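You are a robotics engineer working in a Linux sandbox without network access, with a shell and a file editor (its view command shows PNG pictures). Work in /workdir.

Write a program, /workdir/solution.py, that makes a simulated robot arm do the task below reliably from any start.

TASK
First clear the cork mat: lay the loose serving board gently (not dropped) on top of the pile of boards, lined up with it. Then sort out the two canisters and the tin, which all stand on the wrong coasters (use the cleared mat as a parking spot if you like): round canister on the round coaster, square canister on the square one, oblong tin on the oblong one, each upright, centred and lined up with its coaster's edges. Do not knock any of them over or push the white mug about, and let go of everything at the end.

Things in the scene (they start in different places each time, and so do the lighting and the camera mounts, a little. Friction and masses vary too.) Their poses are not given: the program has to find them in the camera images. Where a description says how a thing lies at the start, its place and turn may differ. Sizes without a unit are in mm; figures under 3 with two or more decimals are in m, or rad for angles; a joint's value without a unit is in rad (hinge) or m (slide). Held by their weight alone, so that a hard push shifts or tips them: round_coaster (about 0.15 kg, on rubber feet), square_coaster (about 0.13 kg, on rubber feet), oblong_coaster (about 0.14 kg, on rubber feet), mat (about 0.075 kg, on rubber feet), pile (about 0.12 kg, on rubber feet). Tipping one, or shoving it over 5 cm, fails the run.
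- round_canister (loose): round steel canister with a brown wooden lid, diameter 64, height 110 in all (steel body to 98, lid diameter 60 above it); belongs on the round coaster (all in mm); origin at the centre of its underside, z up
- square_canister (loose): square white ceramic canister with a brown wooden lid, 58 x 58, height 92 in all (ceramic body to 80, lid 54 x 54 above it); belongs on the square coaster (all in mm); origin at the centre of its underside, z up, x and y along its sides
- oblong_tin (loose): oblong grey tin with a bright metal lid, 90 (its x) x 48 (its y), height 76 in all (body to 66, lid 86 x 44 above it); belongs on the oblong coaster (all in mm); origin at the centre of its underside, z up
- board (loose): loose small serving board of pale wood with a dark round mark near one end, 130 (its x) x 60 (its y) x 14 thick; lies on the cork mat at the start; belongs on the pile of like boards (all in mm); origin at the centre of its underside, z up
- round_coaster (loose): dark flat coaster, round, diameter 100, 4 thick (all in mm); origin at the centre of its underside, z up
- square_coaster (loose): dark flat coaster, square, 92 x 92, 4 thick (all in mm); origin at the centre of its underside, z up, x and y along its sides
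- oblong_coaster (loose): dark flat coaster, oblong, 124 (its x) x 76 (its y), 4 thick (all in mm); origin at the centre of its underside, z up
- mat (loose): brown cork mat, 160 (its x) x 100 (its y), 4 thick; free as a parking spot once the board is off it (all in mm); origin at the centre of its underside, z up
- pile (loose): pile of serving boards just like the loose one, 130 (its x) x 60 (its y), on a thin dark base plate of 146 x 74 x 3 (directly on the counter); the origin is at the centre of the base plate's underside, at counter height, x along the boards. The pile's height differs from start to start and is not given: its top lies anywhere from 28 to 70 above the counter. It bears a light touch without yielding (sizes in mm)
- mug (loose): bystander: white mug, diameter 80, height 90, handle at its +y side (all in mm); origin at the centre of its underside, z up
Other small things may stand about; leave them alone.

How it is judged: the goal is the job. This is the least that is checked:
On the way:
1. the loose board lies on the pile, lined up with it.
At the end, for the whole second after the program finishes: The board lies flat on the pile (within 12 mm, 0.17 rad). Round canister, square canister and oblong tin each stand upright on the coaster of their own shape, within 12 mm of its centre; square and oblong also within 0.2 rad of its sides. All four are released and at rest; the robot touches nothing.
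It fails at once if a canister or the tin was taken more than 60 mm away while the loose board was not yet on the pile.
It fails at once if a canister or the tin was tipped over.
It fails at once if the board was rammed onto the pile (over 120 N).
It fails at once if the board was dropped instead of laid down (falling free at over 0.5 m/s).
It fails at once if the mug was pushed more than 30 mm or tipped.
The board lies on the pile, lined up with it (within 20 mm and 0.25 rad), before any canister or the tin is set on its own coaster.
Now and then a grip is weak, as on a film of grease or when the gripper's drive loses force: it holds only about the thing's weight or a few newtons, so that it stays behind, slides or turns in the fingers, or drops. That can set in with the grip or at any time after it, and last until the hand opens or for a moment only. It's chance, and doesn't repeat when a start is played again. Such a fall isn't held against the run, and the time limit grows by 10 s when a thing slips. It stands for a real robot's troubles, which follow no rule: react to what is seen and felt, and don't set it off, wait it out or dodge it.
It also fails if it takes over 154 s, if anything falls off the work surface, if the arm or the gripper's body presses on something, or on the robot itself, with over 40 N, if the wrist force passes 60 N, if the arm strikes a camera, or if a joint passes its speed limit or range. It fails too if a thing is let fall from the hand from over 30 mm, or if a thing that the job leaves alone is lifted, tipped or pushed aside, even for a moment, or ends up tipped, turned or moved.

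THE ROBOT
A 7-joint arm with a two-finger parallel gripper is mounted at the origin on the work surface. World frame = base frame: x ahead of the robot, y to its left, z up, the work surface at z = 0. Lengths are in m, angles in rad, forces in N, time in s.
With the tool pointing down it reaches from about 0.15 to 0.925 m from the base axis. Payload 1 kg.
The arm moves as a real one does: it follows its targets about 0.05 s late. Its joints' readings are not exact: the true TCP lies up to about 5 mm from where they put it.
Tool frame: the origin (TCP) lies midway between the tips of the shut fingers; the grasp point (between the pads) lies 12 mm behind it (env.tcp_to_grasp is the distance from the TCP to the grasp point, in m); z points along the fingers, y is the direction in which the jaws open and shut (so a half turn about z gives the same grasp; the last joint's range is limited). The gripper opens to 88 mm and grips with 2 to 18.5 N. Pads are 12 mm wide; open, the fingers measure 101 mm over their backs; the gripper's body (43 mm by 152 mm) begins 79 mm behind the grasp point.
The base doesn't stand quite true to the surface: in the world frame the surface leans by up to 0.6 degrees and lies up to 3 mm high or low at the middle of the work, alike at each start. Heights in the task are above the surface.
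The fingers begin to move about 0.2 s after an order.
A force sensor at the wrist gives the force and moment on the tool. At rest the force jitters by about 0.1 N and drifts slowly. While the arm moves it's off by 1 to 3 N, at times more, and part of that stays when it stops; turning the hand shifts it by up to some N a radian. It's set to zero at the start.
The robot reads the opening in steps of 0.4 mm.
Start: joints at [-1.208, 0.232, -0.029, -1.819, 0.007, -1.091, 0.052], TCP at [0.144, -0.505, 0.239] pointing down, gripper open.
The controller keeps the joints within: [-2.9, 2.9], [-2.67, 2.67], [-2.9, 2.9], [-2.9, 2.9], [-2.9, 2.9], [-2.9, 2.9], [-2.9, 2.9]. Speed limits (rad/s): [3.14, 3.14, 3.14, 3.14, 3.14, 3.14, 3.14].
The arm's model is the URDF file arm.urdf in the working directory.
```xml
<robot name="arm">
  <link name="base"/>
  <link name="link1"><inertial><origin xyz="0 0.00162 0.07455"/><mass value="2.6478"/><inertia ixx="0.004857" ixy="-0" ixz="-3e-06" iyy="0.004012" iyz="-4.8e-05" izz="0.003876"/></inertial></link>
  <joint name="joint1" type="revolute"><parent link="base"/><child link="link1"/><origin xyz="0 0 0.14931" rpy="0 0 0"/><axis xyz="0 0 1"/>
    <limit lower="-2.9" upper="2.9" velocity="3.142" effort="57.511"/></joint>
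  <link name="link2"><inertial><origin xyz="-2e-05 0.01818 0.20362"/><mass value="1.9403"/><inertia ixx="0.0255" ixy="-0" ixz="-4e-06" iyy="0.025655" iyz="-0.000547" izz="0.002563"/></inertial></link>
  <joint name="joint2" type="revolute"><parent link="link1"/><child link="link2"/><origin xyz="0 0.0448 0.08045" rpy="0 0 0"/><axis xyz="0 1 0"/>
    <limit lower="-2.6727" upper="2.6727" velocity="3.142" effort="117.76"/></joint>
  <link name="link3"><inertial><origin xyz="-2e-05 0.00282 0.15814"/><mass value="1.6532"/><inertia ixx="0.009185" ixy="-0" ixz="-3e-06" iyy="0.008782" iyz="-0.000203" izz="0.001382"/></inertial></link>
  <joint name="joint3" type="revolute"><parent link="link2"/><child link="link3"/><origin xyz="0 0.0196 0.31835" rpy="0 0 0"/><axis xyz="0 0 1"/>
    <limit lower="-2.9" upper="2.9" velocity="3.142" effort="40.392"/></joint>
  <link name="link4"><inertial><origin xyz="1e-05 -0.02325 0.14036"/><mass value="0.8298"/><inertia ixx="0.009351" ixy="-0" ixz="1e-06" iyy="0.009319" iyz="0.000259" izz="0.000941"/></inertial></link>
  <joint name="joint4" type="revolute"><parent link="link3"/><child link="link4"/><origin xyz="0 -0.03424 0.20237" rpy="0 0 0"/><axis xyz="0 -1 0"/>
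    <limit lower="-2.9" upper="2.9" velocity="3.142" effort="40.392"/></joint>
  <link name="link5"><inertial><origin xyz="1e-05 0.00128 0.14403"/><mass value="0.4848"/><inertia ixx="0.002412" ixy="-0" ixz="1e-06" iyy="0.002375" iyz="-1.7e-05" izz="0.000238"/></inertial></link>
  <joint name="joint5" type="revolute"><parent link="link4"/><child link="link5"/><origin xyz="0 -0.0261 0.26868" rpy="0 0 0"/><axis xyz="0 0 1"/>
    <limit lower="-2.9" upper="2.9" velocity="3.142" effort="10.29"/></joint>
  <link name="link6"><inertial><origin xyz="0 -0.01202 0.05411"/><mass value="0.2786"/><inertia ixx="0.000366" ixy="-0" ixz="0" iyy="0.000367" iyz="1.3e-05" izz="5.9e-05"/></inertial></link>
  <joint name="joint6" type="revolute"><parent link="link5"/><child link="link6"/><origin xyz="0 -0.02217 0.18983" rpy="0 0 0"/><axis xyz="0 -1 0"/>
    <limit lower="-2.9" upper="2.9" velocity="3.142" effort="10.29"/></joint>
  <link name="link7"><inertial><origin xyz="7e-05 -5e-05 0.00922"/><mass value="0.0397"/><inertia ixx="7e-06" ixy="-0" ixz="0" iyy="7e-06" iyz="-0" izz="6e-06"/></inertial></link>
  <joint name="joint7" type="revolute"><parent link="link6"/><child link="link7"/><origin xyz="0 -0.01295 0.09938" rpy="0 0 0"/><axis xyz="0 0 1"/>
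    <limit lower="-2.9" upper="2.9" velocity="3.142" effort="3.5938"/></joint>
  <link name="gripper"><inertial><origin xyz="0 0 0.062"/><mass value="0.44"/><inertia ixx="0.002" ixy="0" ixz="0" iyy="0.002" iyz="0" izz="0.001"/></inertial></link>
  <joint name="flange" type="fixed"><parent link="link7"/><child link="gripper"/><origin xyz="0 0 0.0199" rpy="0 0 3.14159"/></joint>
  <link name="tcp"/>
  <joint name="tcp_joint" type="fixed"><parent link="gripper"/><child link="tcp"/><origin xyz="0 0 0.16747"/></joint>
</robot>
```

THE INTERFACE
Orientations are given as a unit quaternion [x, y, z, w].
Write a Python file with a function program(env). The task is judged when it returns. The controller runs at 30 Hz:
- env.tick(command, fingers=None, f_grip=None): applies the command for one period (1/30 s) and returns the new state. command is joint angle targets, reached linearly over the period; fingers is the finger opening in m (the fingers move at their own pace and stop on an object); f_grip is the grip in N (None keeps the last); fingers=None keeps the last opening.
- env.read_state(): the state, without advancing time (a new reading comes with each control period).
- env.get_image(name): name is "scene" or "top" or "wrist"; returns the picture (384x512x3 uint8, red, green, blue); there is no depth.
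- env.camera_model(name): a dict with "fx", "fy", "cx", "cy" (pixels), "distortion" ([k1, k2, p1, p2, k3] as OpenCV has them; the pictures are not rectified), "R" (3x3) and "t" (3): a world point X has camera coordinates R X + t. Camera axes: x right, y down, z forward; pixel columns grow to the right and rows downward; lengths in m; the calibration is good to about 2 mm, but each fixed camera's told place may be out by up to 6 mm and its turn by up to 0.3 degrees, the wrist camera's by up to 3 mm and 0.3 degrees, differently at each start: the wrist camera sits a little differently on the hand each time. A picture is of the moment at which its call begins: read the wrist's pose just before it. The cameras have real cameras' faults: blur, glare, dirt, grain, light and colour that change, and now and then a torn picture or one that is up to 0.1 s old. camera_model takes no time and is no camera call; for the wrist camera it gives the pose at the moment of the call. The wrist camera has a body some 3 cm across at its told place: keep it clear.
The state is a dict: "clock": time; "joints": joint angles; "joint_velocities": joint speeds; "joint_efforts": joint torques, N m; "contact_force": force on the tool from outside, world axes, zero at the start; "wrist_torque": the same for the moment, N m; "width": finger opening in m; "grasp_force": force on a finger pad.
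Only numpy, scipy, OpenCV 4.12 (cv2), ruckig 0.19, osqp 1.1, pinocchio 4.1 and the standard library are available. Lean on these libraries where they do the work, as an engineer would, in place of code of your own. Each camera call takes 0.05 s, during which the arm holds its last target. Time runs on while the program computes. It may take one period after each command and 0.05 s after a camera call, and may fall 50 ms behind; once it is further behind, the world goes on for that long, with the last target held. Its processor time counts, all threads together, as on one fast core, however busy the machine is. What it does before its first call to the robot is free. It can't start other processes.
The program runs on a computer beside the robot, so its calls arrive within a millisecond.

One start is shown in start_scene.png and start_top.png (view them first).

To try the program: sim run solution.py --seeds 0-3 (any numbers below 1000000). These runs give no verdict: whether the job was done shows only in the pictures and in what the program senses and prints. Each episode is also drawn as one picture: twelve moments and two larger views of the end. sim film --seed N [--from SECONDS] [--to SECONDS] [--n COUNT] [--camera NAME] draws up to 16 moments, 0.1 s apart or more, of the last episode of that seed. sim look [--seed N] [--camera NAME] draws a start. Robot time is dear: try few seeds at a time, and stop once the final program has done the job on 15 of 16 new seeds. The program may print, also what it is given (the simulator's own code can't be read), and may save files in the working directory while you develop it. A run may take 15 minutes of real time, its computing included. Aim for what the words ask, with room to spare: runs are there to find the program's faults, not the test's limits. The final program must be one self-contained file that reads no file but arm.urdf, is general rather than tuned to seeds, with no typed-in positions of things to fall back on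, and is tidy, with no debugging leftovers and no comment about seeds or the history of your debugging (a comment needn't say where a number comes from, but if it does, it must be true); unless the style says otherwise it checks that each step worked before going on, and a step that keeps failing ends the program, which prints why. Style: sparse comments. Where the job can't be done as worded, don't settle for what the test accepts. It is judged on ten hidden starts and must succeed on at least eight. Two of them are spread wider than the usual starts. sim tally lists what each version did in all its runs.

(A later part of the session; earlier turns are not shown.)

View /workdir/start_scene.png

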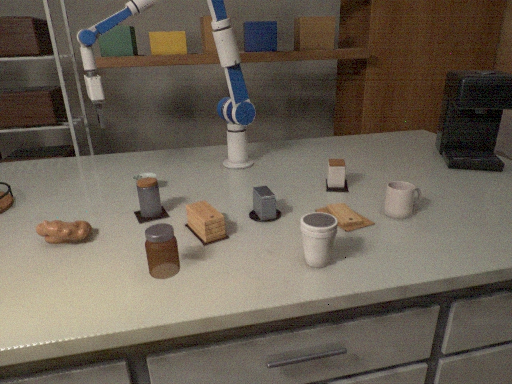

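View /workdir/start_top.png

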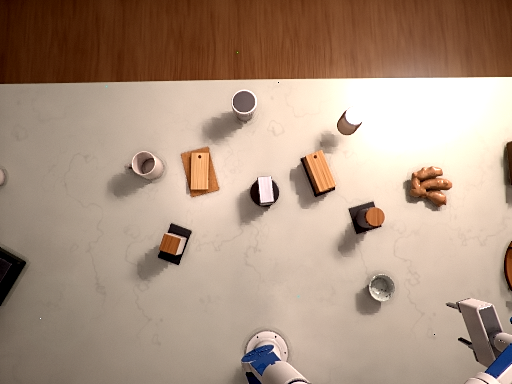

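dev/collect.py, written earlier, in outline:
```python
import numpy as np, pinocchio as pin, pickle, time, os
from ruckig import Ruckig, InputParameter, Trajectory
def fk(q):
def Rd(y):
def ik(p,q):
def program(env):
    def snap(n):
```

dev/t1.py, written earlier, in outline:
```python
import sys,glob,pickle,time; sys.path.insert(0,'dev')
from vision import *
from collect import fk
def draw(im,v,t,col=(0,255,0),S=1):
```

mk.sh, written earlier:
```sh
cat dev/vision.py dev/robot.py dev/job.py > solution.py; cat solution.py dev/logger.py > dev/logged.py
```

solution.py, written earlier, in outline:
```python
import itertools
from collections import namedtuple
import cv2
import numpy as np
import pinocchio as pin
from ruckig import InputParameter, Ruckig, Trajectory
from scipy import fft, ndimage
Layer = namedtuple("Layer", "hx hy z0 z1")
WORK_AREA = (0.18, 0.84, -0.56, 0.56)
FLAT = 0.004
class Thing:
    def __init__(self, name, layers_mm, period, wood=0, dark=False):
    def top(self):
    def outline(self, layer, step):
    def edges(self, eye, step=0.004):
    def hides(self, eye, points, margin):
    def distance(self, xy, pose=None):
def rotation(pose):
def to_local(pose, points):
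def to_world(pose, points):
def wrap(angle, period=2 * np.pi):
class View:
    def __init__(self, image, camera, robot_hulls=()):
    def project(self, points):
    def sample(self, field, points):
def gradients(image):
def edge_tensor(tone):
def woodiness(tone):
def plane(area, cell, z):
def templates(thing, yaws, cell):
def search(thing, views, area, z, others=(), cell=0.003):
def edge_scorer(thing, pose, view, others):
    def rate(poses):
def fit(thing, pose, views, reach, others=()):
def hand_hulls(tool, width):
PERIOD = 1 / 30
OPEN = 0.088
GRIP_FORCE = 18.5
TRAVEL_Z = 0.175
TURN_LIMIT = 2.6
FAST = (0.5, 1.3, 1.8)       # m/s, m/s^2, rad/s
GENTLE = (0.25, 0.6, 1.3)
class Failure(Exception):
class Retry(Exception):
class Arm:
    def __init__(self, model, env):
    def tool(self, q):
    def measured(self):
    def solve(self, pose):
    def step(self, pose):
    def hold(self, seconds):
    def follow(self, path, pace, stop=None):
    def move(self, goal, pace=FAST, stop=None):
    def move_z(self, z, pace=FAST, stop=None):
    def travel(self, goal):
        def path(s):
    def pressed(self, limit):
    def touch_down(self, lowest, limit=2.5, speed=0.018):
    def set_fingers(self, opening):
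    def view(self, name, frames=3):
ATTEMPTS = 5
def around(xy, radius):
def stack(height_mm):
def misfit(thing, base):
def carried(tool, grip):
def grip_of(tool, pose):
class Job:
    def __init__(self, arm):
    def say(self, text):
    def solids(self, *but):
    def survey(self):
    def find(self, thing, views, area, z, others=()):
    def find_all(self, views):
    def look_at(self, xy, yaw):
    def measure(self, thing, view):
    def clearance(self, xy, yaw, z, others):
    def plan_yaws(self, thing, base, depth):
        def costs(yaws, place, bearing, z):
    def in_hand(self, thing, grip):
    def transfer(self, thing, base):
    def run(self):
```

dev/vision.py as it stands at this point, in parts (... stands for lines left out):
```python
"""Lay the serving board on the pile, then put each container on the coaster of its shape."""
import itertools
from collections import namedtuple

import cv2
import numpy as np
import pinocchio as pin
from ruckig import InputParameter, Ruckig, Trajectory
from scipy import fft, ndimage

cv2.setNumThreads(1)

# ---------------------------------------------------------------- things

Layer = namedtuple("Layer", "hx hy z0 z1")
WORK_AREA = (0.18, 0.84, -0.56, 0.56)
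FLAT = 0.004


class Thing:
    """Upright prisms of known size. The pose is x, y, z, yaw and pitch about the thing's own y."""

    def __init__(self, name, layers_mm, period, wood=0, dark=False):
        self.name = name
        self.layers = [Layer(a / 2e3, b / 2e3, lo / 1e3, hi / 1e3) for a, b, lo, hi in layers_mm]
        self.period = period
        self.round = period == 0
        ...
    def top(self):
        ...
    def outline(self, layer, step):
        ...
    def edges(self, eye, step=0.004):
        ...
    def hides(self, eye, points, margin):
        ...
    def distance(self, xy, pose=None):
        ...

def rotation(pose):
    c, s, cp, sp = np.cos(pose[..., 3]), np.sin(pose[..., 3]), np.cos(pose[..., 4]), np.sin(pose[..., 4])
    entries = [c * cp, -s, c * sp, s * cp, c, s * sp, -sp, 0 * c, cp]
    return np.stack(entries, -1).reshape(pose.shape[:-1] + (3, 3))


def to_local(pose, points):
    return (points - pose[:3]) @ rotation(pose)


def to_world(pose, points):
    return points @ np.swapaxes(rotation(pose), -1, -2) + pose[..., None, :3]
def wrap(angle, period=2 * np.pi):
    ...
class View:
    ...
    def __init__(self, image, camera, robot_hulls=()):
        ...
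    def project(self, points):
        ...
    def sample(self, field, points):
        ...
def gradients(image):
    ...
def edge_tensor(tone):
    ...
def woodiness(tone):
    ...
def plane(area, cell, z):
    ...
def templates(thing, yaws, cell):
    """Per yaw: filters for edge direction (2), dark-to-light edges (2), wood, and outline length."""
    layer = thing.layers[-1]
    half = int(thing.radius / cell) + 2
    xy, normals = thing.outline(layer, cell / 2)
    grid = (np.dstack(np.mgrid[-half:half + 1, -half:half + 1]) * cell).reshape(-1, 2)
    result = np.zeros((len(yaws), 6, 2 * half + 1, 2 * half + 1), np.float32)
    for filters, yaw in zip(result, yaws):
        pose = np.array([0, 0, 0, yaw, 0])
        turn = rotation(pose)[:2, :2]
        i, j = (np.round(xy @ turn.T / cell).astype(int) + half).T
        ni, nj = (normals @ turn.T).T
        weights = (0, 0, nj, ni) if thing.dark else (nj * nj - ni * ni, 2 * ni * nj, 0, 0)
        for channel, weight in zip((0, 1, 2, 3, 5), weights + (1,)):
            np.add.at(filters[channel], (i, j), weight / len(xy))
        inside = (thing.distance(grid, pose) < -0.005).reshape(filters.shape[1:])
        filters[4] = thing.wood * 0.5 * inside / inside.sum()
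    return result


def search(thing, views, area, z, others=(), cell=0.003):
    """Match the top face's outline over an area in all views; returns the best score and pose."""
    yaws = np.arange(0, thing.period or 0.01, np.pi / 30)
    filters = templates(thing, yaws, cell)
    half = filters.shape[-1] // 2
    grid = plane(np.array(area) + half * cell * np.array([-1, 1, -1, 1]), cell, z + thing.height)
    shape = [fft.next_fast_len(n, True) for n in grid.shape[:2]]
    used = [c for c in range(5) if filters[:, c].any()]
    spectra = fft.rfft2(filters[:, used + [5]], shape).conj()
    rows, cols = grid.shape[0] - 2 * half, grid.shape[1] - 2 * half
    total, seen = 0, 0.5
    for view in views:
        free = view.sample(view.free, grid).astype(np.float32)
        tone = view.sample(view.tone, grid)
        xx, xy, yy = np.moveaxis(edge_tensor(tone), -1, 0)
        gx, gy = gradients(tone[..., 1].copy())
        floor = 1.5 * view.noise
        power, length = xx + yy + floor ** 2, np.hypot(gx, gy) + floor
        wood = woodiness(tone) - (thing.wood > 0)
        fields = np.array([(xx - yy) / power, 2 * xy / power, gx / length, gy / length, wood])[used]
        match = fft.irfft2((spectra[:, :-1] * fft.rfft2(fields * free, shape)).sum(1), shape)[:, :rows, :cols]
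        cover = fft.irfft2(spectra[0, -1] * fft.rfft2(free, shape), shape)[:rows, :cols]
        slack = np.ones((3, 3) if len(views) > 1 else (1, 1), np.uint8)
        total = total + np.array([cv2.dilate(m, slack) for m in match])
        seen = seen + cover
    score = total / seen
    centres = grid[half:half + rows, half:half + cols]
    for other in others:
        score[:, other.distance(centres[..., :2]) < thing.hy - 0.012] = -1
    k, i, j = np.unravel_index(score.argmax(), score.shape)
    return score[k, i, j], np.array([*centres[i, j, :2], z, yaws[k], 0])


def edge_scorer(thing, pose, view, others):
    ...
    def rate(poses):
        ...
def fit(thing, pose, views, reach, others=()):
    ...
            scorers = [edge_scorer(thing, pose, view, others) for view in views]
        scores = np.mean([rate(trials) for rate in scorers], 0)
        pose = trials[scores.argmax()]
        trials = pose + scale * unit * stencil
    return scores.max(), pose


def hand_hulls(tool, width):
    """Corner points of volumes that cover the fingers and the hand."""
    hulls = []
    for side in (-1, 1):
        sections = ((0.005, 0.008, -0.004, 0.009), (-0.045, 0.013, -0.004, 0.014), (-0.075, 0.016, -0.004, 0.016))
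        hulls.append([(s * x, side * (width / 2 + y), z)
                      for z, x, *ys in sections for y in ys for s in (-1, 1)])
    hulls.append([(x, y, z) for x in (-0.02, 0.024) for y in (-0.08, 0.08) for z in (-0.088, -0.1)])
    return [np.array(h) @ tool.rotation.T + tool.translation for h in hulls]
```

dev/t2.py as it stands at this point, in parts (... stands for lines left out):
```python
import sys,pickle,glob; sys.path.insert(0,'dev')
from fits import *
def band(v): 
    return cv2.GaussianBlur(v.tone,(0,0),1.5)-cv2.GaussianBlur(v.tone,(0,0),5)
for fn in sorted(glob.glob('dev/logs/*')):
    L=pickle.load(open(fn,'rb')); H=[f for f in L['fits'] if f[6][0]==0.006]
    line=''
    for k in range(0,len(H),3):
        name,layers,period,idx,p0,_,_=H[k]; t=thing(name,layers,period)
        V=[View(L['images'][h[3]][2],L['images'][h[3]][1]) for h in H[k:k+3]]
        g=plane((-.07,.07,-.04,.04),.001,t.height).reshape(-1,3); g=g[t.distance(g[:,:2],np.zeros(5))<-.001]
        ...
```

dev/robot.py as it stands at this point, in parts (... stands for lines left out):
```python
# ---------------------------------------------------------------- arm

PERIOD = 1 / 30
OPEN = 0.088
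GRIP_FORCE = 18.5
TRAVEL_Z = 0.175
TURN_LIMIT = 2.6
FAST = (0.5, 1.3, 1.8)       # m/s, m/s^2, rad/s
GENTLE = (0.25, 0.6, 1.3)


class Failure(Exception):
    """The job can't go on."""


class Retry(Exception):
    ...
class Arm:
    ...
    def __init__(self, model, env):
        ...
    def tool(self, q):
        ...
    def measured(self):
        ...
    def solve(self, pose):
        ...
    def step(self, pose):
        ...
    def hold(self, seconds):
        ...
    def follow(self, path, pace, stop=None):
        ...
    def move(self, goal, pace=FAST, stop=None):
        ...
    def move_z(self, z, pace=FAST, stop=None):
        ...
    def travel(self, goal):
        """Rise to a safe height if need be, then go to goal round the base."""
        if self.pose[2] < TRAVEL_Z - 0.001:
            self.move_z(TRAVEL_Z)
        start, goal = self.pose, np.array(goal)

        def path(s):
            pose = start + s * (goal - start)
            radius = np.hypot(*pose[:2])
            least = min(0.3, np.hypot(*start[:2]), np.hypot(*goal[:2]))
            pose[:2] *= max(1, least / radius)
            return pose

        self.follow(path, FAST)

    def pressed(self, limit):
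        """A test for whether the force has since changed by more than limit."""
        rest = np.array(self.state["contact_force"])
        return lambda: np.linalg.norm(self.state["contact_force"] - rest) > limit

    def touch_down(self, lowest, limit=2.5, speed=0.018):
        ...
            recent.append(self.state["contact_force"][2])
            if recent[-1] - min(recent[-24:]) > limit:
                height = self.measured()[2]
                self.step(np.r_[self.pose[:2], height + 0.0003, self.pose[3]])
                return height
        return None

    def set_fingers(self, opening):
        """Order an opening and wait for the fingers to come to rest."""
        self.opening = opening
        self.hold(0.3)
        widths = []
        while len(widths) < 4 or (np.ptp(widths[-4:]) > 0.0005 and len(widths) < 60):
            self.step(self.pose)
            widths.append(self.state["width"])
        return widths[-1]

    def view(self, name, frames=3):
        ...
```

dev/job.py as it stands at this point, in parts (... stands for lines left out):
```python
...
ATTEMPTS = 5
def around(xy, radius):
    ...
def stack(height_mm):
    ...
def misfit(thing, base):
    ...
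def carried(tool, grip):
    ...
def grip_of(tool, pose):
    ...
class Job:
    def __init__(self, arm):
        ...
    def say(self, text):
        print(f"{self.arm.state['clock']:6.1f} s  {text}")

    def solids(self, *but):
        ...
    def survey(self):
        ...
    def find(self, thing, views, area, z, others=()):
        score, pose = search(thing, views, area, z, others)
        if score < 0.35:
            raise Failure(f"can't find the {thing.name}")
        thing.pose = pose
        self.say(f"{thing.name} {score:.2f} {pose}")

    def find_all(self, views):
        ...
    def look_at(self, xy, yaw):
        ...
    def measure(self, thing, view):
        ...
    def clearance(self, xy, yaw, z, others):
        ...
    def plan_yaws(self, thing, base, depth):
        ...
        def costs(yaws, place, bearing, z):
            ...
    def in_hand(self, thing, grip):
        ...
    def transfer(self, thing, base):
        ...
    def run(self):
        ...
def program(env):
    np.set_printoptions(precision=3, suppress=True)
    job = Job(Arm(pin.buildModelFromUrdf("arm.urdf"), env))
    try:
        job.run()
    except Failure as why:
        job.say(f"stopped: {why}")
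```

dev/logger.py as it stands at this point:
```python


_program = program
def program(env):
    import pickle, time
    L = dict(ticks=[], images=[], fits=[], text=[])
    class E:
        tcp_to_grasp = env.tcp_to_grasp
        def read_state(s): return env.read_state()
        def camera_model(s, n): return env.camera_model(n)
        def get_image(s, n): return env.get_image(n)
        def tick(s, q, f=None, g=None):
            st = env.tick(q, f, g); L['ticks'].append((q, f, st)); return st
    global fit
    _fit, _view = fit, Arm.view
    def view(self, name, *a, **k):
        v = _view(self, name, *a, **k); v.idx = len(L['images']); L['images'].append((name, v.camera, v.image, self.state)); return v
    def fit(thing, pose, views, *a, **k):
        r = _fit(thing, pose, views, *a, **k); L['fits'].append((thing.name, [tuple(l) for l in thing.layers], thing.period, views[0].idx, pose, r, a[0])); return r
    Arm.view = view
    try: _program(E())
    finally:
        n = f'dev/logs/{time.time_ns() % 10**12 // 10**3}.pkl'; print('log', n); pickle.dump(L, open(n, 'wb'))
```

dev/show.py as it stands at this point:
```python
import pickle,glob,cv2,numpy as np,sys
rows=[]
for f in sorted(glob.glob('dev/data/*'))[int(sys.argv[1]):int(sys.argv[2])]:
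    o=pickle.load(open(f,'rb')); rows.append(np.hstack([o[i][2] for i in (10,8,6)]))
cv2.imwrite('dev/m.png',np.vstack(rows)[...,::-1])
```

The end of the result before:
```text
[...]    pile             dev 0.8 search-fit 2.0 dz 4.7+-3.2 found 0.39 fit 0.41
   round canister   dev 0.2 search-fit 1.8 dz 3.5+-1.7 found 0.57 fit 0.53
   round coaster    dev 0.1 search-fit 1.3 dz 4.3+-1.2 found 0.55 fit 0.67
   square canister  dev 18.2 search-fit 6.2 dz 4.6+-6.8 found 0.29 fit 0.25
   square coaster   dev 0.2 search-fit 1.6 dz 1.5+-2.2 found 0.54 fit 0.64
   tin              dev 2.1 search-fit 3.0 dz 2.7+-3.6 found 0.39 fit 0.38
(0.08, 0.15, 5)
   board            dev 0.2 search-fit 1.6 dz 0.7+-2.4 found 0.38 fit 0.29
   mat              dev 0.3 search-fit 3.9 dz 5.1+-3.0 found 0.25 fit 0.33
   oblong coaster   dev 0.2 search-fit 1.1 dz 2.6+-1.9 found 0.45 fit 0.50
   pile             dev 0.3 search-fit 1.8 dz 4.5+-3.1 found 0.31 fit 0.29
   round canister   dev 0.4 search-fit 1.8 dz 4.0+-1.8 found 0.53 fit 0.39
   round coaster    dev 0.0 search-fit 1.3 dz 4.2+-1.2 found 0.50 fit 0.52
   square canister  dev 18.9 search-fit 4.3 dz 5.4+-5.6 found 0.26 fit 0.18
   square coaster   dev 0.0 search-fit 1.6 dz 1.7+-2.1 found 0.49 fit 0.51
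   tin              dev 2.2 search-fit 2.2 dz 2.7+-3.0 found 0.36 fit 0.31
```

```bash
cd /workdir; python3 - <<'E'
s=open('dev/vision.py').read()
s=s.replace("total, seen = 0, 0.5","total, seen = 0, 0.3")
s=s.replace("def hand_hulls(",'''def marked_end(thing, views):
    """Turn a board's pose so that its dark mark lies towards +x."""
    patch = plane((0.041, 0.058, -0.008, 0.009), 0.002, thing.height).reshape(-1, 3)
    vote = 0
    for view in views:
        ends = [to_world(thing.pose, patch * [side, 1, 1]) for side in (1, -1)]
        if all(view.sample(view.free, end).all() for end in ends):
            front, back = (np.percentile(view.sample(view.tone, end)[:, 0], 10) for end in ends)
            vote += back - front
    thing.pose[3] = wrap(thing.pose[3] + (np.pi if vote < 0 else 0))


def slide(thing, pose, before, after):
    """How far a held thing, at pose in the earlier wrist view, has since slid down in the fingers."""
    face = plane((-thing.hx, thing.hx, -thing.hy, thing.hy), 0.0015, thing.height).reshape(-1, 3)
    points = to_world(pose, face[thing.distance(face[:, :2], np.zeros(5)) < -0.001])
    points = points[before.sample(before.free, points) > 0]
    forward = np.array([*before.R[1, :2], 0])
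    shifts = list(itertools.product(np.arange(0, 0.04, 0.0015), np.arange(-0.003, 0.0031, 0.0015)))
    moved = points + np.array([ahead * forward - [0, 0, down] for down, ahead in shifts])[:, None]
    old, new = (cv2.GaussianBlur(v.tone, (0, 0), 1.5) - cv2.GaussianBlur(v.tone, (0, 0), 5) for v in (before, after))
    reference = before.sample(old, points).reshape(1, -1)
    match = cv2.matchTemplate(before.sample(new, moved).reshape(len(shifts), -1), reference, cv2.TM_CCOEFF_NORMED)[:, 0]
    downs = np.array(shifts)[:, 0]
    return downs[match.argmax()] if match.max() > max(0.3, match[downs < 0.004].max() + 0.15) else 0


class Clutter:
    """Where the counter shows sharp detail that none of the known things accounts for."""

    AREA = (0.1, 0.95, -0.7, 0.7)
    CELL = 0.004
    HEIGHT = 0.14

    def __init__(self, overview, close_views, things):
        grid = plane(self.AREA, self.CELL, 0)
        taken, covered = np.zeros((2, *grid.shape[:2]), bool)
        for view in close_views + [overview]:
            grey = view.tone.mean(2)
            detail = np.abs(grey - cv2.GaussianBlur(grey, (0, 0), 1.8))
            sharp = (detail > max(0.035 if view is overview else 0.025, 8 * np.median(detail))).astype(np.uint8)
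            free = cv2.erode(view.free, np.ones((9, 9), np.uint8))
            for thing in things:
                for layer in thing.layers:
                    xy, normals = thing.outline(layer, 0.004)
                    xy = xy + 0.016 * normals
                    rims = np.vstack([np.c_[xy, np.full(len(xy), z)] for z in (layer.z0, layer.z1)])
                    cv2.fillConvexPoly(free, cv2.convexHull(view.project(to_world(thing.pose, rims)).astype(np.int32)), 0)
            seen = view.sample(free, grid) > 0
            found = seen & (view.sample(cv2.dilate(sharp, np.ones((2, 2), np.uint8)), grid) > 0)
            # Shadows look sharp in the overview, so it only fills in for the close views.
            taken |= found & ~covered if view is overview else found
            covered |= seen
        labels, _ = ndimage.label(ndimage.binary_dilation(taken, iterations=2))
        taken &= np.bincount(labels[taken], minlength=labels.max() + 1)[labels] >= 12
        taken[[0, -1]] = taken[:, [0, -1]] = True
        self.field = ndimage.distance_transform_edt(~taken) * self.CELL
        self.top = self.HEIGHT

    def distance(self, xy):
        cells = (xy - [self.AREA[0], self.AREA[2]]) / self.CELL
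        return ndimage.map_coordinates(self.field, np.moveaxis(cells, -1, 0), order=1)


def hand_hulls(''')
s=s.replace('''The pose is x, y, z, yaw and pitch about the thing's own y."""''','''The pose is x, y, z of the underside's centre, and yaw."""''')
a=s.index("    c, s, cp, sp ="); b=s.index("def to_local")
s=s[:a]+'''    c, s = np.cos(pose[..., 3]), np.sin(pose[..., 3])
    zero = np.zeros_like(c)
    return np.stack([c, -s, zero, s, c, zero, zero, zero, zero + 1], -1).reshape(pose.shape[:-1] + (3, 3))


'''+s[b:]
s=s.replace("np.zeros(5)","np.zeros(4)").replace("[0, 0, 0, yaw, 0]","[0, 0, 0, yaw]").replace("z, yaws[k], 0]","z, yaws[k]]")
a=s.index("def fit("); b=s.index("def marked_end")
s=s[:a]+'''def fit(thing, pose, view, others):
    """Refine a pose by fitting the whole edge model; returns score and pose."""
    unit = np.array([0.002, 0.002, 0.004, 0.05])
    yaws = (0,) if thing.round else (-1, 0, 1)
    stencil = np.array(list(itertools.product(*[(-1, 0, 1)] * 3, yaws)))
    trials = pose + unit * np.array(list(itertools.product(*[range(-2, 3)] * 3, yaws)))
    for scale in (1, 0.5, 0.5, 0.25, 0.25, 0.1, 0.1, 0):
        scores = edge_scorer(thing, pose, view, others)(trials)
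        pose = trials[scores.argmax()]
        trials = pose + scale * unit * stencil
    return scores.max(), pose


'''+s[b:]
s=s.replace('''    HEIGHT = 0.14
''','''    top = 0.14
''').replace("        self.top = self.HEIGHT\n","")
open('dev/vision.py','w').write(s)

s=open('dev/robot.py').read()
s=s.replace("TURN_LIMIT = 2.6","TURN_LIMIT = 2.4").replace("GENTLE = (0.25, 0.6, 1.3)","GENTLE = (0.22, 0.6, 1.3)\nSLOW = (0.12, 0.5, 1.0)")
a=s.index("    def pressed("); b=s.index("    def set_fingers")
s=s[:a]+'''    def knocked(self, force=5.0, moment=0.35):
        """A test for whether the wrist load has since changed by more than a free move explains."""
        rest = np.r_[self.state["contact_force"], self.state["wrist_torque"]]

        def test():
            change = np.r_[self.state["contact_force"], self.state["wrist_torque"]] - rest
            return np.linalg.norm(change[:3]) > force or np.linalg.norm(change[3:]) > moment

        return test

    def touch_down(self, lowest, limit=2.5, speed=0.018):
        """Creep down until something bears the tool up twice at one height; returns it, or None."""
        recent = [self.hold(0.1)[2]]
        last = np.inf
        while self.pose[2] > lowest:
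            self.step(self.pose - [0, 0, speed * PERIOD, 0])
            recent.append(self.state["contact_force"][2])
            if recent[-1] - min(recent[-24:]) > limit:
                height = self.measured()[2]
                self.step(np.r_[self.pose[:2], height + 0.0003, self.pose[3]])
                if last - height < 0.001:
                    return height
                last = height
                self.hold(0.1)
        return None

'''+s[b:]
a=s.index("    def view(")
s=s[:a]+'''    def view(self, name):
        """The median of three frames, which drops a torn or stale one."""
        self.state = self.env.read_state()
        camera = self.env.camera_model(name)
        a, b, c = (self.env.get_image(name) for _ in range(3))
        image = np.maximum(np.minimum(a, b), np.minimum(np.maximum(a, b), c))
        return View(image, camera, hand_hulls(self.tool(self.state["joints"]), self.state["width"]))


'''
s=s.replace('''        self.follow(path, FAST)
''','''        self.follow(path, FAST)
''')
open('dev/robot.py','w').write(s)
E
cat > dev/job.py <<'E'
# ---------------------------------------------------------------- the job

ATTEMPTS = 5
HOVER = 0.022
MARGIN = 0.016
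TOLERANCE = (0.006, 0.08)

Plan = namedtuple("Plan", "pick_yaw place_yaw shift")


def around(xy, radius):
    return xy[0] - radius, xy[0] + radius, xy[1] - radius, xy[1] + radius


def heading(yaw):
    return np.array([np.cos(yaw), np.sin(yaw)])


def bearing(pose):
    return np.arctan2(pose[..., 1], pose[..., 0])


def stack(height_mm):
    return Thing("pile", [(146, 74, 0, 3), (130, 60, 3, height_mm)], np.pi, wood=1)


def misfit(thing, base):
    return np.array([np.hypot(*(thing.pose - base.pose)[:2]), abs(wrap(thing.pose[3] - base.pose[3], thing.period))])


def curves(start, goal, samples=40):
    """Tool paths from start to goal, straight and bowed, sampled evenly along their length."""
    span = (goal - start)[:2]
    side = heading(np.arctan2(span[1], span[0]) + np.pi / 2)
    t = np.linspace(0, 1, 100)[:, None]
    bows = np.linspace(-0.3, 0.3, 11)
    paths, lengths = [], []
    for first, second, lead in itertools.product(bows, bows, (0, 1 / 3)):
        a, b = lead * span + first * side, (1 - lead) * span + second * side
        xy = start[:2] + 3 * (1 - t) ** 2 * t * a + 3 * (1 - t) * t ** 2 * b + t ** 3 * span
        arc = np.r_[0, np.cumsum(np.linalg.norm(np.diff(xy, axis=0), axis=1) + 1e-9)]
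        path = np.linspace(start, goal, samples)
        for axis in (0, 1):
            path[:, axis] = np.interp(np.linspace(0, arc[-1], samples), arc, xy[:, axis])
        paths.append(path)
        lengths.append(arc[-1])
    return np.array(paths), np.array(lengths)


class Job:
    def __init__(self, arm):
        self.arm = arm
        self.board = Thing("board", [(130, 60, 0, 14)], np.pi, wood=1)
        self.mat = Thing("mat", [(160, 100, 0, 4)], np.pi, wood=1, dark=True)
        self.pile = stack(49)
        self.containers = [
            Thing("square canister", [(58, 58, 0, 80), (54, 54, 80, 92)], np.pi / 2, wood=1),
            Thing("round canister", [(64, 64, 0, 98), (60, 60, 98, 110)], 0, wood=1),
            Thing("tin", [(90, 48, 0, 66), (86, 44, 66, 76)], np.pi, wood=-1)]
        self.coasters = [
            Thing("square coaster", [(92, 92, 0, 4)], np.pi / 2, dark=True),
            Thing("round coaster", [(100, 100, 0, 4)], 0, dark=True),
            Thing("oblong coaster", [(124, 76, 0, 4)], np.pi, dark=True)]
        self.clutter = None
        self.level = 0.0
        self.aim = 0.0
        self.seen_from = {}
        self.mishaps = Counter()

    def say(self, text):
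        print(f"{self.arm.state['clock']:6.1f} s  {text}")

    def solids(self, *but):
        return [t for t in self.containers + [self.pile, self.board] if t.pose is not None and t not in but]

    # ---- finding things

    def views_from(self, spots, z):
        views = []
        for xy in spots:
            self.arm.travel([*xy, z, 0])
            self.arm.hold(0.2)
            views.append(self.arm.view("wrist"))
        return views

    def sweep(self):
        return self.views_from(((0.57, -0.26), (0.62, 0), (0.57, 0.26)), 0.4)

    def find(self, thing, views, area, z, others=()):
        score, thing.pose = search(thing, views, area, z, others)
        if score < 0.35:
            raise Failure(f"can't find the {thing.name}")

    def survey(self, overview, close_views):
        views = close_views + [overview]
        self.find(self.mat, views, WORK_AREA, 0)
        self.find(self.board, views, around(self.mat.pose, 0.04), FLAT)
        self.find(self.pile, views, WORK_AREA, 0, [self.mat])
        area = around(self.pile.pose, 0.03)
        self.pile = max(map(stack, range(28, 71, 6)), key=lambda pile: search(pile, views, area, 0)[0])
        self.find(self.pile, views, area, 0)
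        for thing in (self.board, self.pile):
            marked_end(thing, views)
        for thing in self.containers:
            self.find(thing, views, WORK_AREA, FLAT, self.solids() + [self.mat])
        # Each container stands on a coaster that isn't its own, which leaves two arrangements.
        matches = {(i, j): search(self.coasters[i], views, around(self.containers[j].pose, 0.035), 0)
                   for i, j in itertools.permutations(range(3), 2)}
        offset = max((1, 2), key=lambda k: sum(matches[i, (i + k) % 3][0] for i in range(3)))
        for i, coaster in enumerate(self.coasters):
            coaster.pose = matches[i, (i + offset) % 3][1]
        self.clutter = Clutter(overview, close_views, self.solids() + self.coasters + [self.mat])

    def measure(self, thing, yaw):
        """Refine a thing's pose from above, with the hand turned as it will be used there."""
        others = self.solids(thing, self.board)
        for side, radius, least in ((0, 0.021, 0.85), (0.05, 0.04, 0.8), (-0.05, 0.04, 0.65)):
            xy = thing.pose[:2] - 0.045 * heading(yaw) + side * heading(yaw + np.pi / 2)
            self.arm.travel([*xy, TRAVEL_Z, yaw])
            self.arm.hold(0.2)
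            view = self.arm.view("wrist")
            match, pose = search(thing, [view], around(thing.pose, radius), thing.pose[2], cell=0.002)
            pose[3] = thing.pose[3] + wrap(pose[3] - thing.pose[3], thing.period)
            score, pose = fit(thing, pose, view, others)
            if match + score > least:
                if thing not in (self.board, self.pile):
                    pose[2] = thing.pose[2]
                thing.pose = pose
                self.seen_from[thing] = yaw
                return True
        return False

    def relocate(self, thing):
        """Find a thing again that has slipped or isn't where it was thought to be."""
        spot = np.clip(thing.pose[:2], (0.3, -0.5), (0.72, 0.5))
        views = self.views_from((spot - [0, 0.09], spot + [0, 0.09]), 0.28)
        others = self.solids(thing)
        score, pose = search(thing, views, around(thing.pose, 0.14), self.level + FLAT, others, 0.002)
        if thing is self.board:
            on_top, bare = (search(thing, views, around(self.pile.pose, 0.05), self.pile.top - below, cell=0.002)
                            for below in (0, thing.height))
            if on_top[0] > max(score, bare[0]):
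                score, pose = on_top
        if score < 0.5:
            score, pose = search(thing, self.sweep(), WORK_AREA, self.level + FLAT, others)
        if score < 0.4:
            raise Failure(f"the {thing.name} is nowhere to be seen upright")
        pose[3] = thing.pose[3] + wrap(pose[3] - thing.pose[3], thing.period)
        thing.pose = pose

    # ---- planning

    def grip_height(self, thing):
        """Height of the fingertips above the thing's underside."""
        return 0.002 if thing is self.board else thing.height - 0.052

    def hand_gap(self, tool, obstacles):
        """Least gap between the open fingers, the hand's body or the camera and what stands about."""
        gap = 1.0
        for ahead, half_length, radius, rise in ((0, 0.045, 0.008, 0), (0, 0.06, 0.024, 0.085), (0.066, 0, 0.02, 0.125)):
            line = to_world(tool, np.linspace([ahead, -half_length, 0], [ahead, half_length, 0], 7))[:, :2]
            gap = min([gap] + [o.distance(line).min() - radius for o in obstacles if o.top > tool[2] + rise])
        return gap

    def plan(self, thing, base):
        """Choose the grip that keeps the hand clear and turns it least."""
        obstacles = self.solids(thing, base) + [self.clutter]
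        turns = np.arange(-2 * np.pi, 2 * np.pi + 0.01, thing.period or np.pi / 6)
        costs = {}
        for shift in (0, -0.015, 0.015, -0.03, 0.03) if thing is self.board else (0,):
            ends = []
            for pose, z in ((thing.pose, thing.pose[2]), (base.pose, base.top)):
                tools = [np.r_[pose[:2] + shift * heading(yaw), z + self.grip_height(thing), yaw]
                         for yaw in wrap(pose[3]) + turns if abs(yaw - bearing(pose)) < TURN_LIMIT]
                ends.append({tool[3]: 0.5 * abs(tool[3] - bearing(pose))
                             + 200 * max(0, MARGIN - self.hand_gap(tool, obstacles)) for tool in tools})
            for pick, place in itertools.product(*ends):
                cost = ends[0][pick] + ends[1][place] + abs(pick - place) + 30 * abs(shift)
                if thing is self.board and np.cos(thing.pose[3] + place - pick - base.pose[3]) < 0:
                    cost += 5
                costs[Plan(pick, place, shift)] = cost
        return min(costs, key=costs.get)

    def route(self, thing, grip, goal, floor):
        """A path to goal and the height it must clear. Low is best: a thing that slips stays upright."""
        paths, lengths = curves(self.arm.pose, goal)
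        xy, _ = thing.outline(thing.layers[0], 0.012)
        corners = np.array(list(itertools.product((-1, 1), (-1, 1))))
        xy = np.vstack([xy] if thing.round else [xy, corners * [thing.hx, thing.hy]])
        fingers = corners * [0.012, thing.hy + 0.016]
        held = to_world(grip, np.c_[xy, np.zeros(len(xy))])
        swept = to_world(paths, np.vstack([held, np.c_[fingers, np.zeros(4)]]))[..., :2]
        heights = np.full(len(paths), floor)
        for obstacle in self.solids(thing) + [self.clutter]:
            near = obstacle.distance(swept).min((1, 2)) < MARGIN
            heights[near] = np.maximum(heights[near], obstacle.top)
        radii = np.hypot(paths[:, 4:-4, 0], paths[:, 4:-4, 1])
        strained = (radii.min(1) < 0.25) | (radii.max(1) > 0.8) | (np.abs(paths[..., 3] - bearing(paths)).max(1) > 2.7)
        best = np.argmin(lengths + 8 * heights + 10 * strained)
        return paths[best], heights[best]

    def is_free(self, base, thing):
        xy, _ = thing.outline(thing.layers[0], 0.005)
        rim = to_world(base.pose, np.c_[xy, np.zeros(len(xy))])[:, :2]
        return all(other.distance(rim).min() > 0.008 for other in self.containers if other is not thing)

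    # ---- moving things

    def tool_at(self, pose, yaw, shift, z):
        return np.r_[pose[:2] + shift * heading(yaw) + self.aim * heading(yaw + np.pi / 2), z, yaw]

    def let_go(self):
        if self.arm.set_fingers(OPEN) < OPEN - 0.01 and self.arm.set_fingers(OPEN) < OPEN - 0.01:
            raise Failure("the fingers won't open")
        self.arm.move_z(max(self.arm.pose[2], TRAVEL_Z), (0.35, 0.9, 1))

    def grasp(self, thing, yaw, shift):
        """Close the fingers on a thing; returns its pose relative to the tool."""
        arm = self.arm
        arm.move(self.tool_at(thing.pose, yaw, shift, TRAVEL_Z - 0.02))
        arm.hold(0.1)
        on_pile = thing.pose[2] > self.level + 0.02
        feel_floor = thing is self.board and not on_pile
        z = thing.pose[2] + (0.014 if feel_floor else max(0.005, self.grip_height(thing)))
        clear = arm.move_z(z, GENTLE, arm.knocked())
        if clear and feel_floor:
            floor = arm.touch_down(thing.pose[2] - 0.015)
            clear = floor is not None and floor < thing.pose[2] + 0.011
            if clear:
                thing.pose[2] = floor
                self.set_level(floor - FLAT)
                arm.move_z(floor + self.grip_height(thing))
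        if not clear:
            self.let_go()
            raise Retry("the fingers met something on the way down")
        width = arm.set_fingers(0)
        if abs(width - 2 * thing.hy) > 0.005 or arm.state["grasp_force"] < GRIP_FORCE / 2:
            self.let_go()
            raise Retry("the grip is wrong or weak")
        return np.array([-shift, 0, thing.pose[2] - arm.pose[2], thing.pose[3] - yaw])

    def set_level(self, level):
        for thing in self.containers + self.coasters + [self.mat]:
            thing.pose[2] += level - self.level
        self.level = level

    def held_pose(self, grip):
        return np.r_[to_world(self.arm.pose, grip[None, :3])[0], self.arm.pose[3] + grip[3]]

    def set_down(self, thing, grip, surface):
        """Lower the held thing until it is borne and let go; returns whether that was felt."""
        arm = self.arm
        expected = surface - grip[2]
        touch = arm.touch_down(expected - 0.016)
        if touch is not None and touch > expected + 0.01:
            touch = arm.touch_down(expected - 0.016, limit=6)
        thing.pose = self.held_pose(grip)
        thing.pose[2] = surface
        self.let_go()
        return touch is not None

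    def carry(self, thing, grip, goal, surface):
        """Lift the gripped thing and bring it to hover over goal, watching the grip all the way."""
        arm = self.arm
        source = thing.pose[2]
        width = arm.state["width"]
        start, gripped = self.held_pose(grip), arm.view("wrist")

        def gone():
            return arm.state["width"] < width - 0.01

        def loose():
            return arm.state["width"] < width - 0.003 or arm.state["grasp_force"] < GRIP_FORCE / 2

        def check_drop():
            if gone():
                thing.pose = self.held_pose(grip)
                self.let_go()
                raise Retry("it slipped out of the fingers")

        def slid():
            arm.hold(0.1)
            check_drop()
            return slide(thing, start, gripped, arm.view("wrist"))

        arm.move_z(source + HOVER - grip[2], SLOW)
        if slid() > 0.006 or loose():
            self.set_down(thing, grip, source)
            raise Retry("it slid in the fingers on lifting")

        floor = max(source, surface)
        path, height = self.route(thing, grip, goal, floor)
        over_counter = height < self.level + 2 * FLAT
        arm.move_z(height + HOVER - grip[2], GENTLE, gone)
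        check_drop()
        path[:, 2] = arm.pose[2]
        curve = interpolate.CubicSpline(np.linspace(0, 1, len(path)), path)
        knocked = arm.knocked(4, 0.3)
        arrived = arm.follow(curve, GENTLE, lambda: gone() or knocked() or (over_counter and loose()))
        check_drop()
        if not arrived and over_counter:
            self.set_down(thing, grip, self.level + FLAT)
            raise Retry("it came loose or brushed something on the way")
        if not arrived:
            arm.move_z(max(height, self.clutter.top) + 2 * HOVER - grip[2], GENTLE, gone)
            check_drop()
            arm.move(np.r_[goal[:2], arm.pose[2], goal[3]], GENTLE, gone)
            check_drop()
        hover = surface + HOVER - grip[2]
        if arm.pose[2] > hover + 0.01:
            hover = min(hover + slid(), arm.pose[2])
            knocked = arm.knocked(3)
            arm.move_z(hover, SLOW, lambda: gone() or knocked())
            check_drop()

    def transfer(self, thing, base):
        self.say(f"{thing.name} to the {base.name}")
        plan = self.plan(thing, base)
        uncovered = base.distance(thing.pose[:2]) > thing.hy
        if uncovered and not self.measure(base, plan.place_yaw):
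            raise Failure(f"can't make out the {base.name}")
        if not self.measure(thing, plan.pick_yaw):
            raise Retry("it isn't where it was expected")
        pick_yaw = plan.pick_yaw + wrap(thing.pose[3] - plan.pick_yaw, thing.period)
        place_yaw = plan.place_yaw + wrap(base.pose[3] - plan.place_yaw, thing.period)

        grip = self.grasp(thing, pick_yaw, plan.shift)
        self.carry(thing, grip, self.tool_at(base.pose, place_yaw, plan.shift, self.arm.pose[2]), base.top)
        if not self.set_down(thing, grip, base.top):
            raise Retry("no touch was felt on setting it down")
        if not self.measure(thing, plan.place_yaw):
            raise Retry("it isn't where it was set down")
        # The jaws centre a thing, so a sideways miss is the camera's mounting error.
        miss = (thing.pose - base.pose)[:2] @ heading(place_yaw + np.pi / 2)
        if abs(miss) < 0.008:
            self.aim -= 0.6 * miss
        off, turned = misfit(thing, base)
        self.say(f"  it lies {1e3 * off:.1f} mm and {turned:.2f} rad off")

    def in_place(self, thing, base):
        return np.all(misfit(thing, base) < TOLERANCE) and abs(thing.pose[2] - base.top) < 0.012

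    def attempt(self, thing, base):
        try:
            self.transfer(thing, base)
            if base is self.mat or self.in_place(thing, base):
                return
            trouble = "it didn't end up centred"
        except Retry as why:
            trouble = str(why)
            self.say(f"  {trouble}")
            self.relocate(thing)
        self.mishaps[thing] += 1
        if self.mishaps[thing] >= ATTEMPTS:
            raise Failure(f"the {thing.name} keeps failing: {trouble}")

    def next_move(self):
        if not self.in_place(self.board, self.pile):
            return self.board, self.pile
        pending = [pair for pair in zip(self.containers, self.coasters) if not self.in_place(*pair)]
        # The tin parks first, as it stands out best against the cork.
        parking = [(thing, self.mat) for thing, _ in reversed(pending) if self.mat.distance(thing.pose[:2]) > 0]
        for thing, base in pending + parking:
            if self.is_free(base, thing):
                return thing, base
        if pending:
            raise Failure("every coaster and the mat are blocked")
        return None

    def sort_out(self):
        while move := self.next_move():
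            self.attempt(*move)

    def run(self):
        self.survey(self.arm.view("top"), self.sweep())
        self.sort_out()
        if self.mishaps and self.arm.state["clock"] < 125:
            for thing, base in zip([self.board] + self.containers, [self.pile] + self.coasters):
                if not self.measure(thing, self.seen_from[base]):
                    self.relocate(thing)
            self.sort_out()
        self.say("done")


def program(env):
    job = Job(Arm(pin.buildModelFromUrdf("arm.urdf"), env))
    try:
        job.run()
    except Failure as why:
        job.say(f"stopped: {why}")
E
sed -i 's/from collections import namedtuple/from collections import Counter, namedtuple/; s/from scipy import fft, ndimage/from scipy import fft, interpolate, ndimage/' dev/vision.py
python3 - <<'E'
s=open('/workdir/dev/logger.py').read()
a=s.index("    def fit("); b=s.index("    Arm.view = view")
s=s[:a]+'''    def fit(thing, pose, v, others):
        r = _fit(thing, pose, v, others); L['fits'].append((thing.name, [tuple(l) for l in thing.layers], thing.period, v.idx, pose, r, (0.004,)))
        print(f'      fit {thing.name} {L["m"]:.2f} {r[0]:.2f}', np.round((r[1]-thing.pose)*1e3,1)); return r
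    global search, slide
    _search, _slide, _route, _touch, _plan = search, slide, Job.route, Arm.touch_down, Job.plan
    def search(*a, **k):
        r = _search(*a, **k); L['m'] = r[0]; return r
    def slide(*a):
        r = _slide(*a)
        if r: print('      slide', r)
        return r
    def route(s, *a):
        r = _route(s, *a); print(f'      route height {r[1]:.3f} floor {a[-1]:.3f} length {np.linalg.norm(np.diff(r[0][:,:2],axis=0),axis=1).sum():.2f}'); return r
    def touch(s, lo, **k):
        r = _touch(s, lo, **k); print('      touch', r and round((r-lo-.016)*1e3,1)); return r
    def plan(s, *a):
        r = _plan(s, *a)
        if r.shift: print('      shift', r.shift)
        return r
    Job.route, Arm.touch_down, Job.plan = route, touch, plan
'''+s[b:]
open('/workdir/dev/logger.py','w').write(s)
E
sh dev/mk.sh
cat > dev/t5.py <<'E'
import sys,pickle,glob,time; sys.path.insert(0,'.'); sys.path.insert(0,'dev')
from solution import *
from collect import fk
from t1 import load
np.set_printoptions(precision=3,suppress=True,linewidth=200)
class A: state={'clock':0}
def sets():
    for fn in sorted(glob.glob(sys.argv[1]))[-12:]:
        if 'data' in fn: top,sc,W=load(fn); yield top,W
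        else:
            I=pickle.load(open(fn,'rb'))['images']; V=[View(i[2],i[1],hand_hulls(fk(i[3]['joints']),.088)) for i in I[:4]]; yield V[0],V[1:]
ims=[]
for top,W in sets():
    j=Job(A()); t0=time.process_time(); j.survey(top,W); t1=time.process_time()
    g=plane(Clutter.AREA,.002,0); im=top.sample(top.image,g).copy(); im[j.clutter.distance(g[...,:2])<.003]=(255,0,0)
    px=lambda p:(int((p[1]+.7)/.002),int((p[0]-.1)/.002))
    for t in (j.board,j.pile): cv2.circle(im,px(t.pose[:2]+.05*heading(t.pose[3])),4,(0,255,0),1)
    line=''
    while m:=j.next_move():
        t,b=m; p=j.plan(t,b); z=t.pose[2]+j.grip_height(t); j.arm.pose=j.tool_at(t.pose,p.pick_yaw,p.shift,z); goal=j.tool_at(b.pose,p.place_yaw,p.shift,z)
        gap=j.hand_gap(j.arm.pose,j.solids(t)+[j.clutter])
        grip=np.array([-p.shift,0,t.pose[2]-z,t.pose[3]-p.pick_yaw]); path,h=j.route(t,grip,goal,max(b.top,t.pose[2]))
        cv2.polylines(im,[np.array([px(q) for q in path])],False,(0,255,0) if h<=b.top+.001 else (0,0,255),1)
        line+=f'{t.name[:3]} h{h:.3f} s{p.shift} gap{gap*1e3:.0f} | '; t.pose=np.r_[b.pose[:2],b.top,p.place_yaw+grip[3]]
    print(line,round(t1-t0,1),round(time.process_time()-t1,1)); ims.append(im[::-1,::-1][:,30:-30])
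while len(ims)%3: ims.append(ims[0]*0)
cv2.imwrite('dev/m.png',np.vstack([np.hstack(ims[i:i+3]) for i in range(0,len(ims),3)])[...,::-1])
E
OMP_NUM_THREADS=1 python3 dev/t5.py 'dev/data/*'
```

View /workdir/dev/m.png

```text
boa h0.040 s0 gap125 | tin h0.004 s0 gap83 | rou h0.004 s0 gap144 | squ h0.004 s0 gap107 | tin h0.004 s0 gap121 |  1.4 0.5
boa h0.070 s0 gap25 | tin h0.004 s0 gap53 | rou h0.004 s0 gap36 | squ h0.004 s0 gap75 | tin h0.004 s0 gap27 |  1.2 0.5
boa h0.058 s0 gap22 | tin h0.140 s0 gap7 | rou h0.072 s0 gap29 | squ h0.004 s0 gap46 | tin h0.004 s0 gap52 |  1.0 0.4
boa h0.114 s0 gap52 | tin h0.004 s0 gap-18 | rou h0.004 s0 gap115 | squ h0.004 s0 gap35 | tin h0.004 s0 gap38 |  1.0 0.4
boa h0.028 s0 gap22 | tin h0.004 s0 gap83 | rou h0.004 s0 gap145 | squ h0.004 s0 gap6 | tin h0.004 s0 gap34 |  1.0 0.4
boa h0.114 s0 gap49 | tin h0.004 s0 gap123 | rou h0.004 s0 gap133 | squ h0.004 s0 gap117 | tin h0.004 s0 gap109 |  1.0 0.4
boa h0.096 s0 gap104 | tin h0.004 s0 gap89 | rou h0.004 s0 gap44 | squ h0.004 s0 gap89 | tin h0.004 s0 gap87 |  1.0 0.4
boa h0.140 s-0.03 gap43 | tin h0.004 s0 gap94 | rou h0.004 s0 gap53 | squ h0.004 s0 gap117 | tin h0.004 s0 gap26 |  1.0 0.4
boa h0.028 s-0.015 gap99 | tin h0.004 s0 gap107 | rou h0.004 s0 gap112 | squ h0.004 s0 gap46 | tin h0.004 s0 gap96 |  1.0 0.4
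boa h0.034 s0 gap45 | tin h0.004 s0 gap63 | rou h0.004 s0 gap120 | squ h0.004 s0 gap109 | tin h0.004 s0 gap33 |  1.0 0.4
boa h0.140 s0 gap71 | tin h0.004 s0 gap1 | rou h0.096 s0 gap36 | squ h0.004 s0 gap37 | tin h0.004 s0 gap72 |  1.1 0.4
boa h0.034 s0 gap58 | tin h0.004 s0 gap-7 | rou h0.004 s0 gap58 | squ h0.004 s0 gap118 | tin h0.004 s0 gap85 |  1.1 0.4
```

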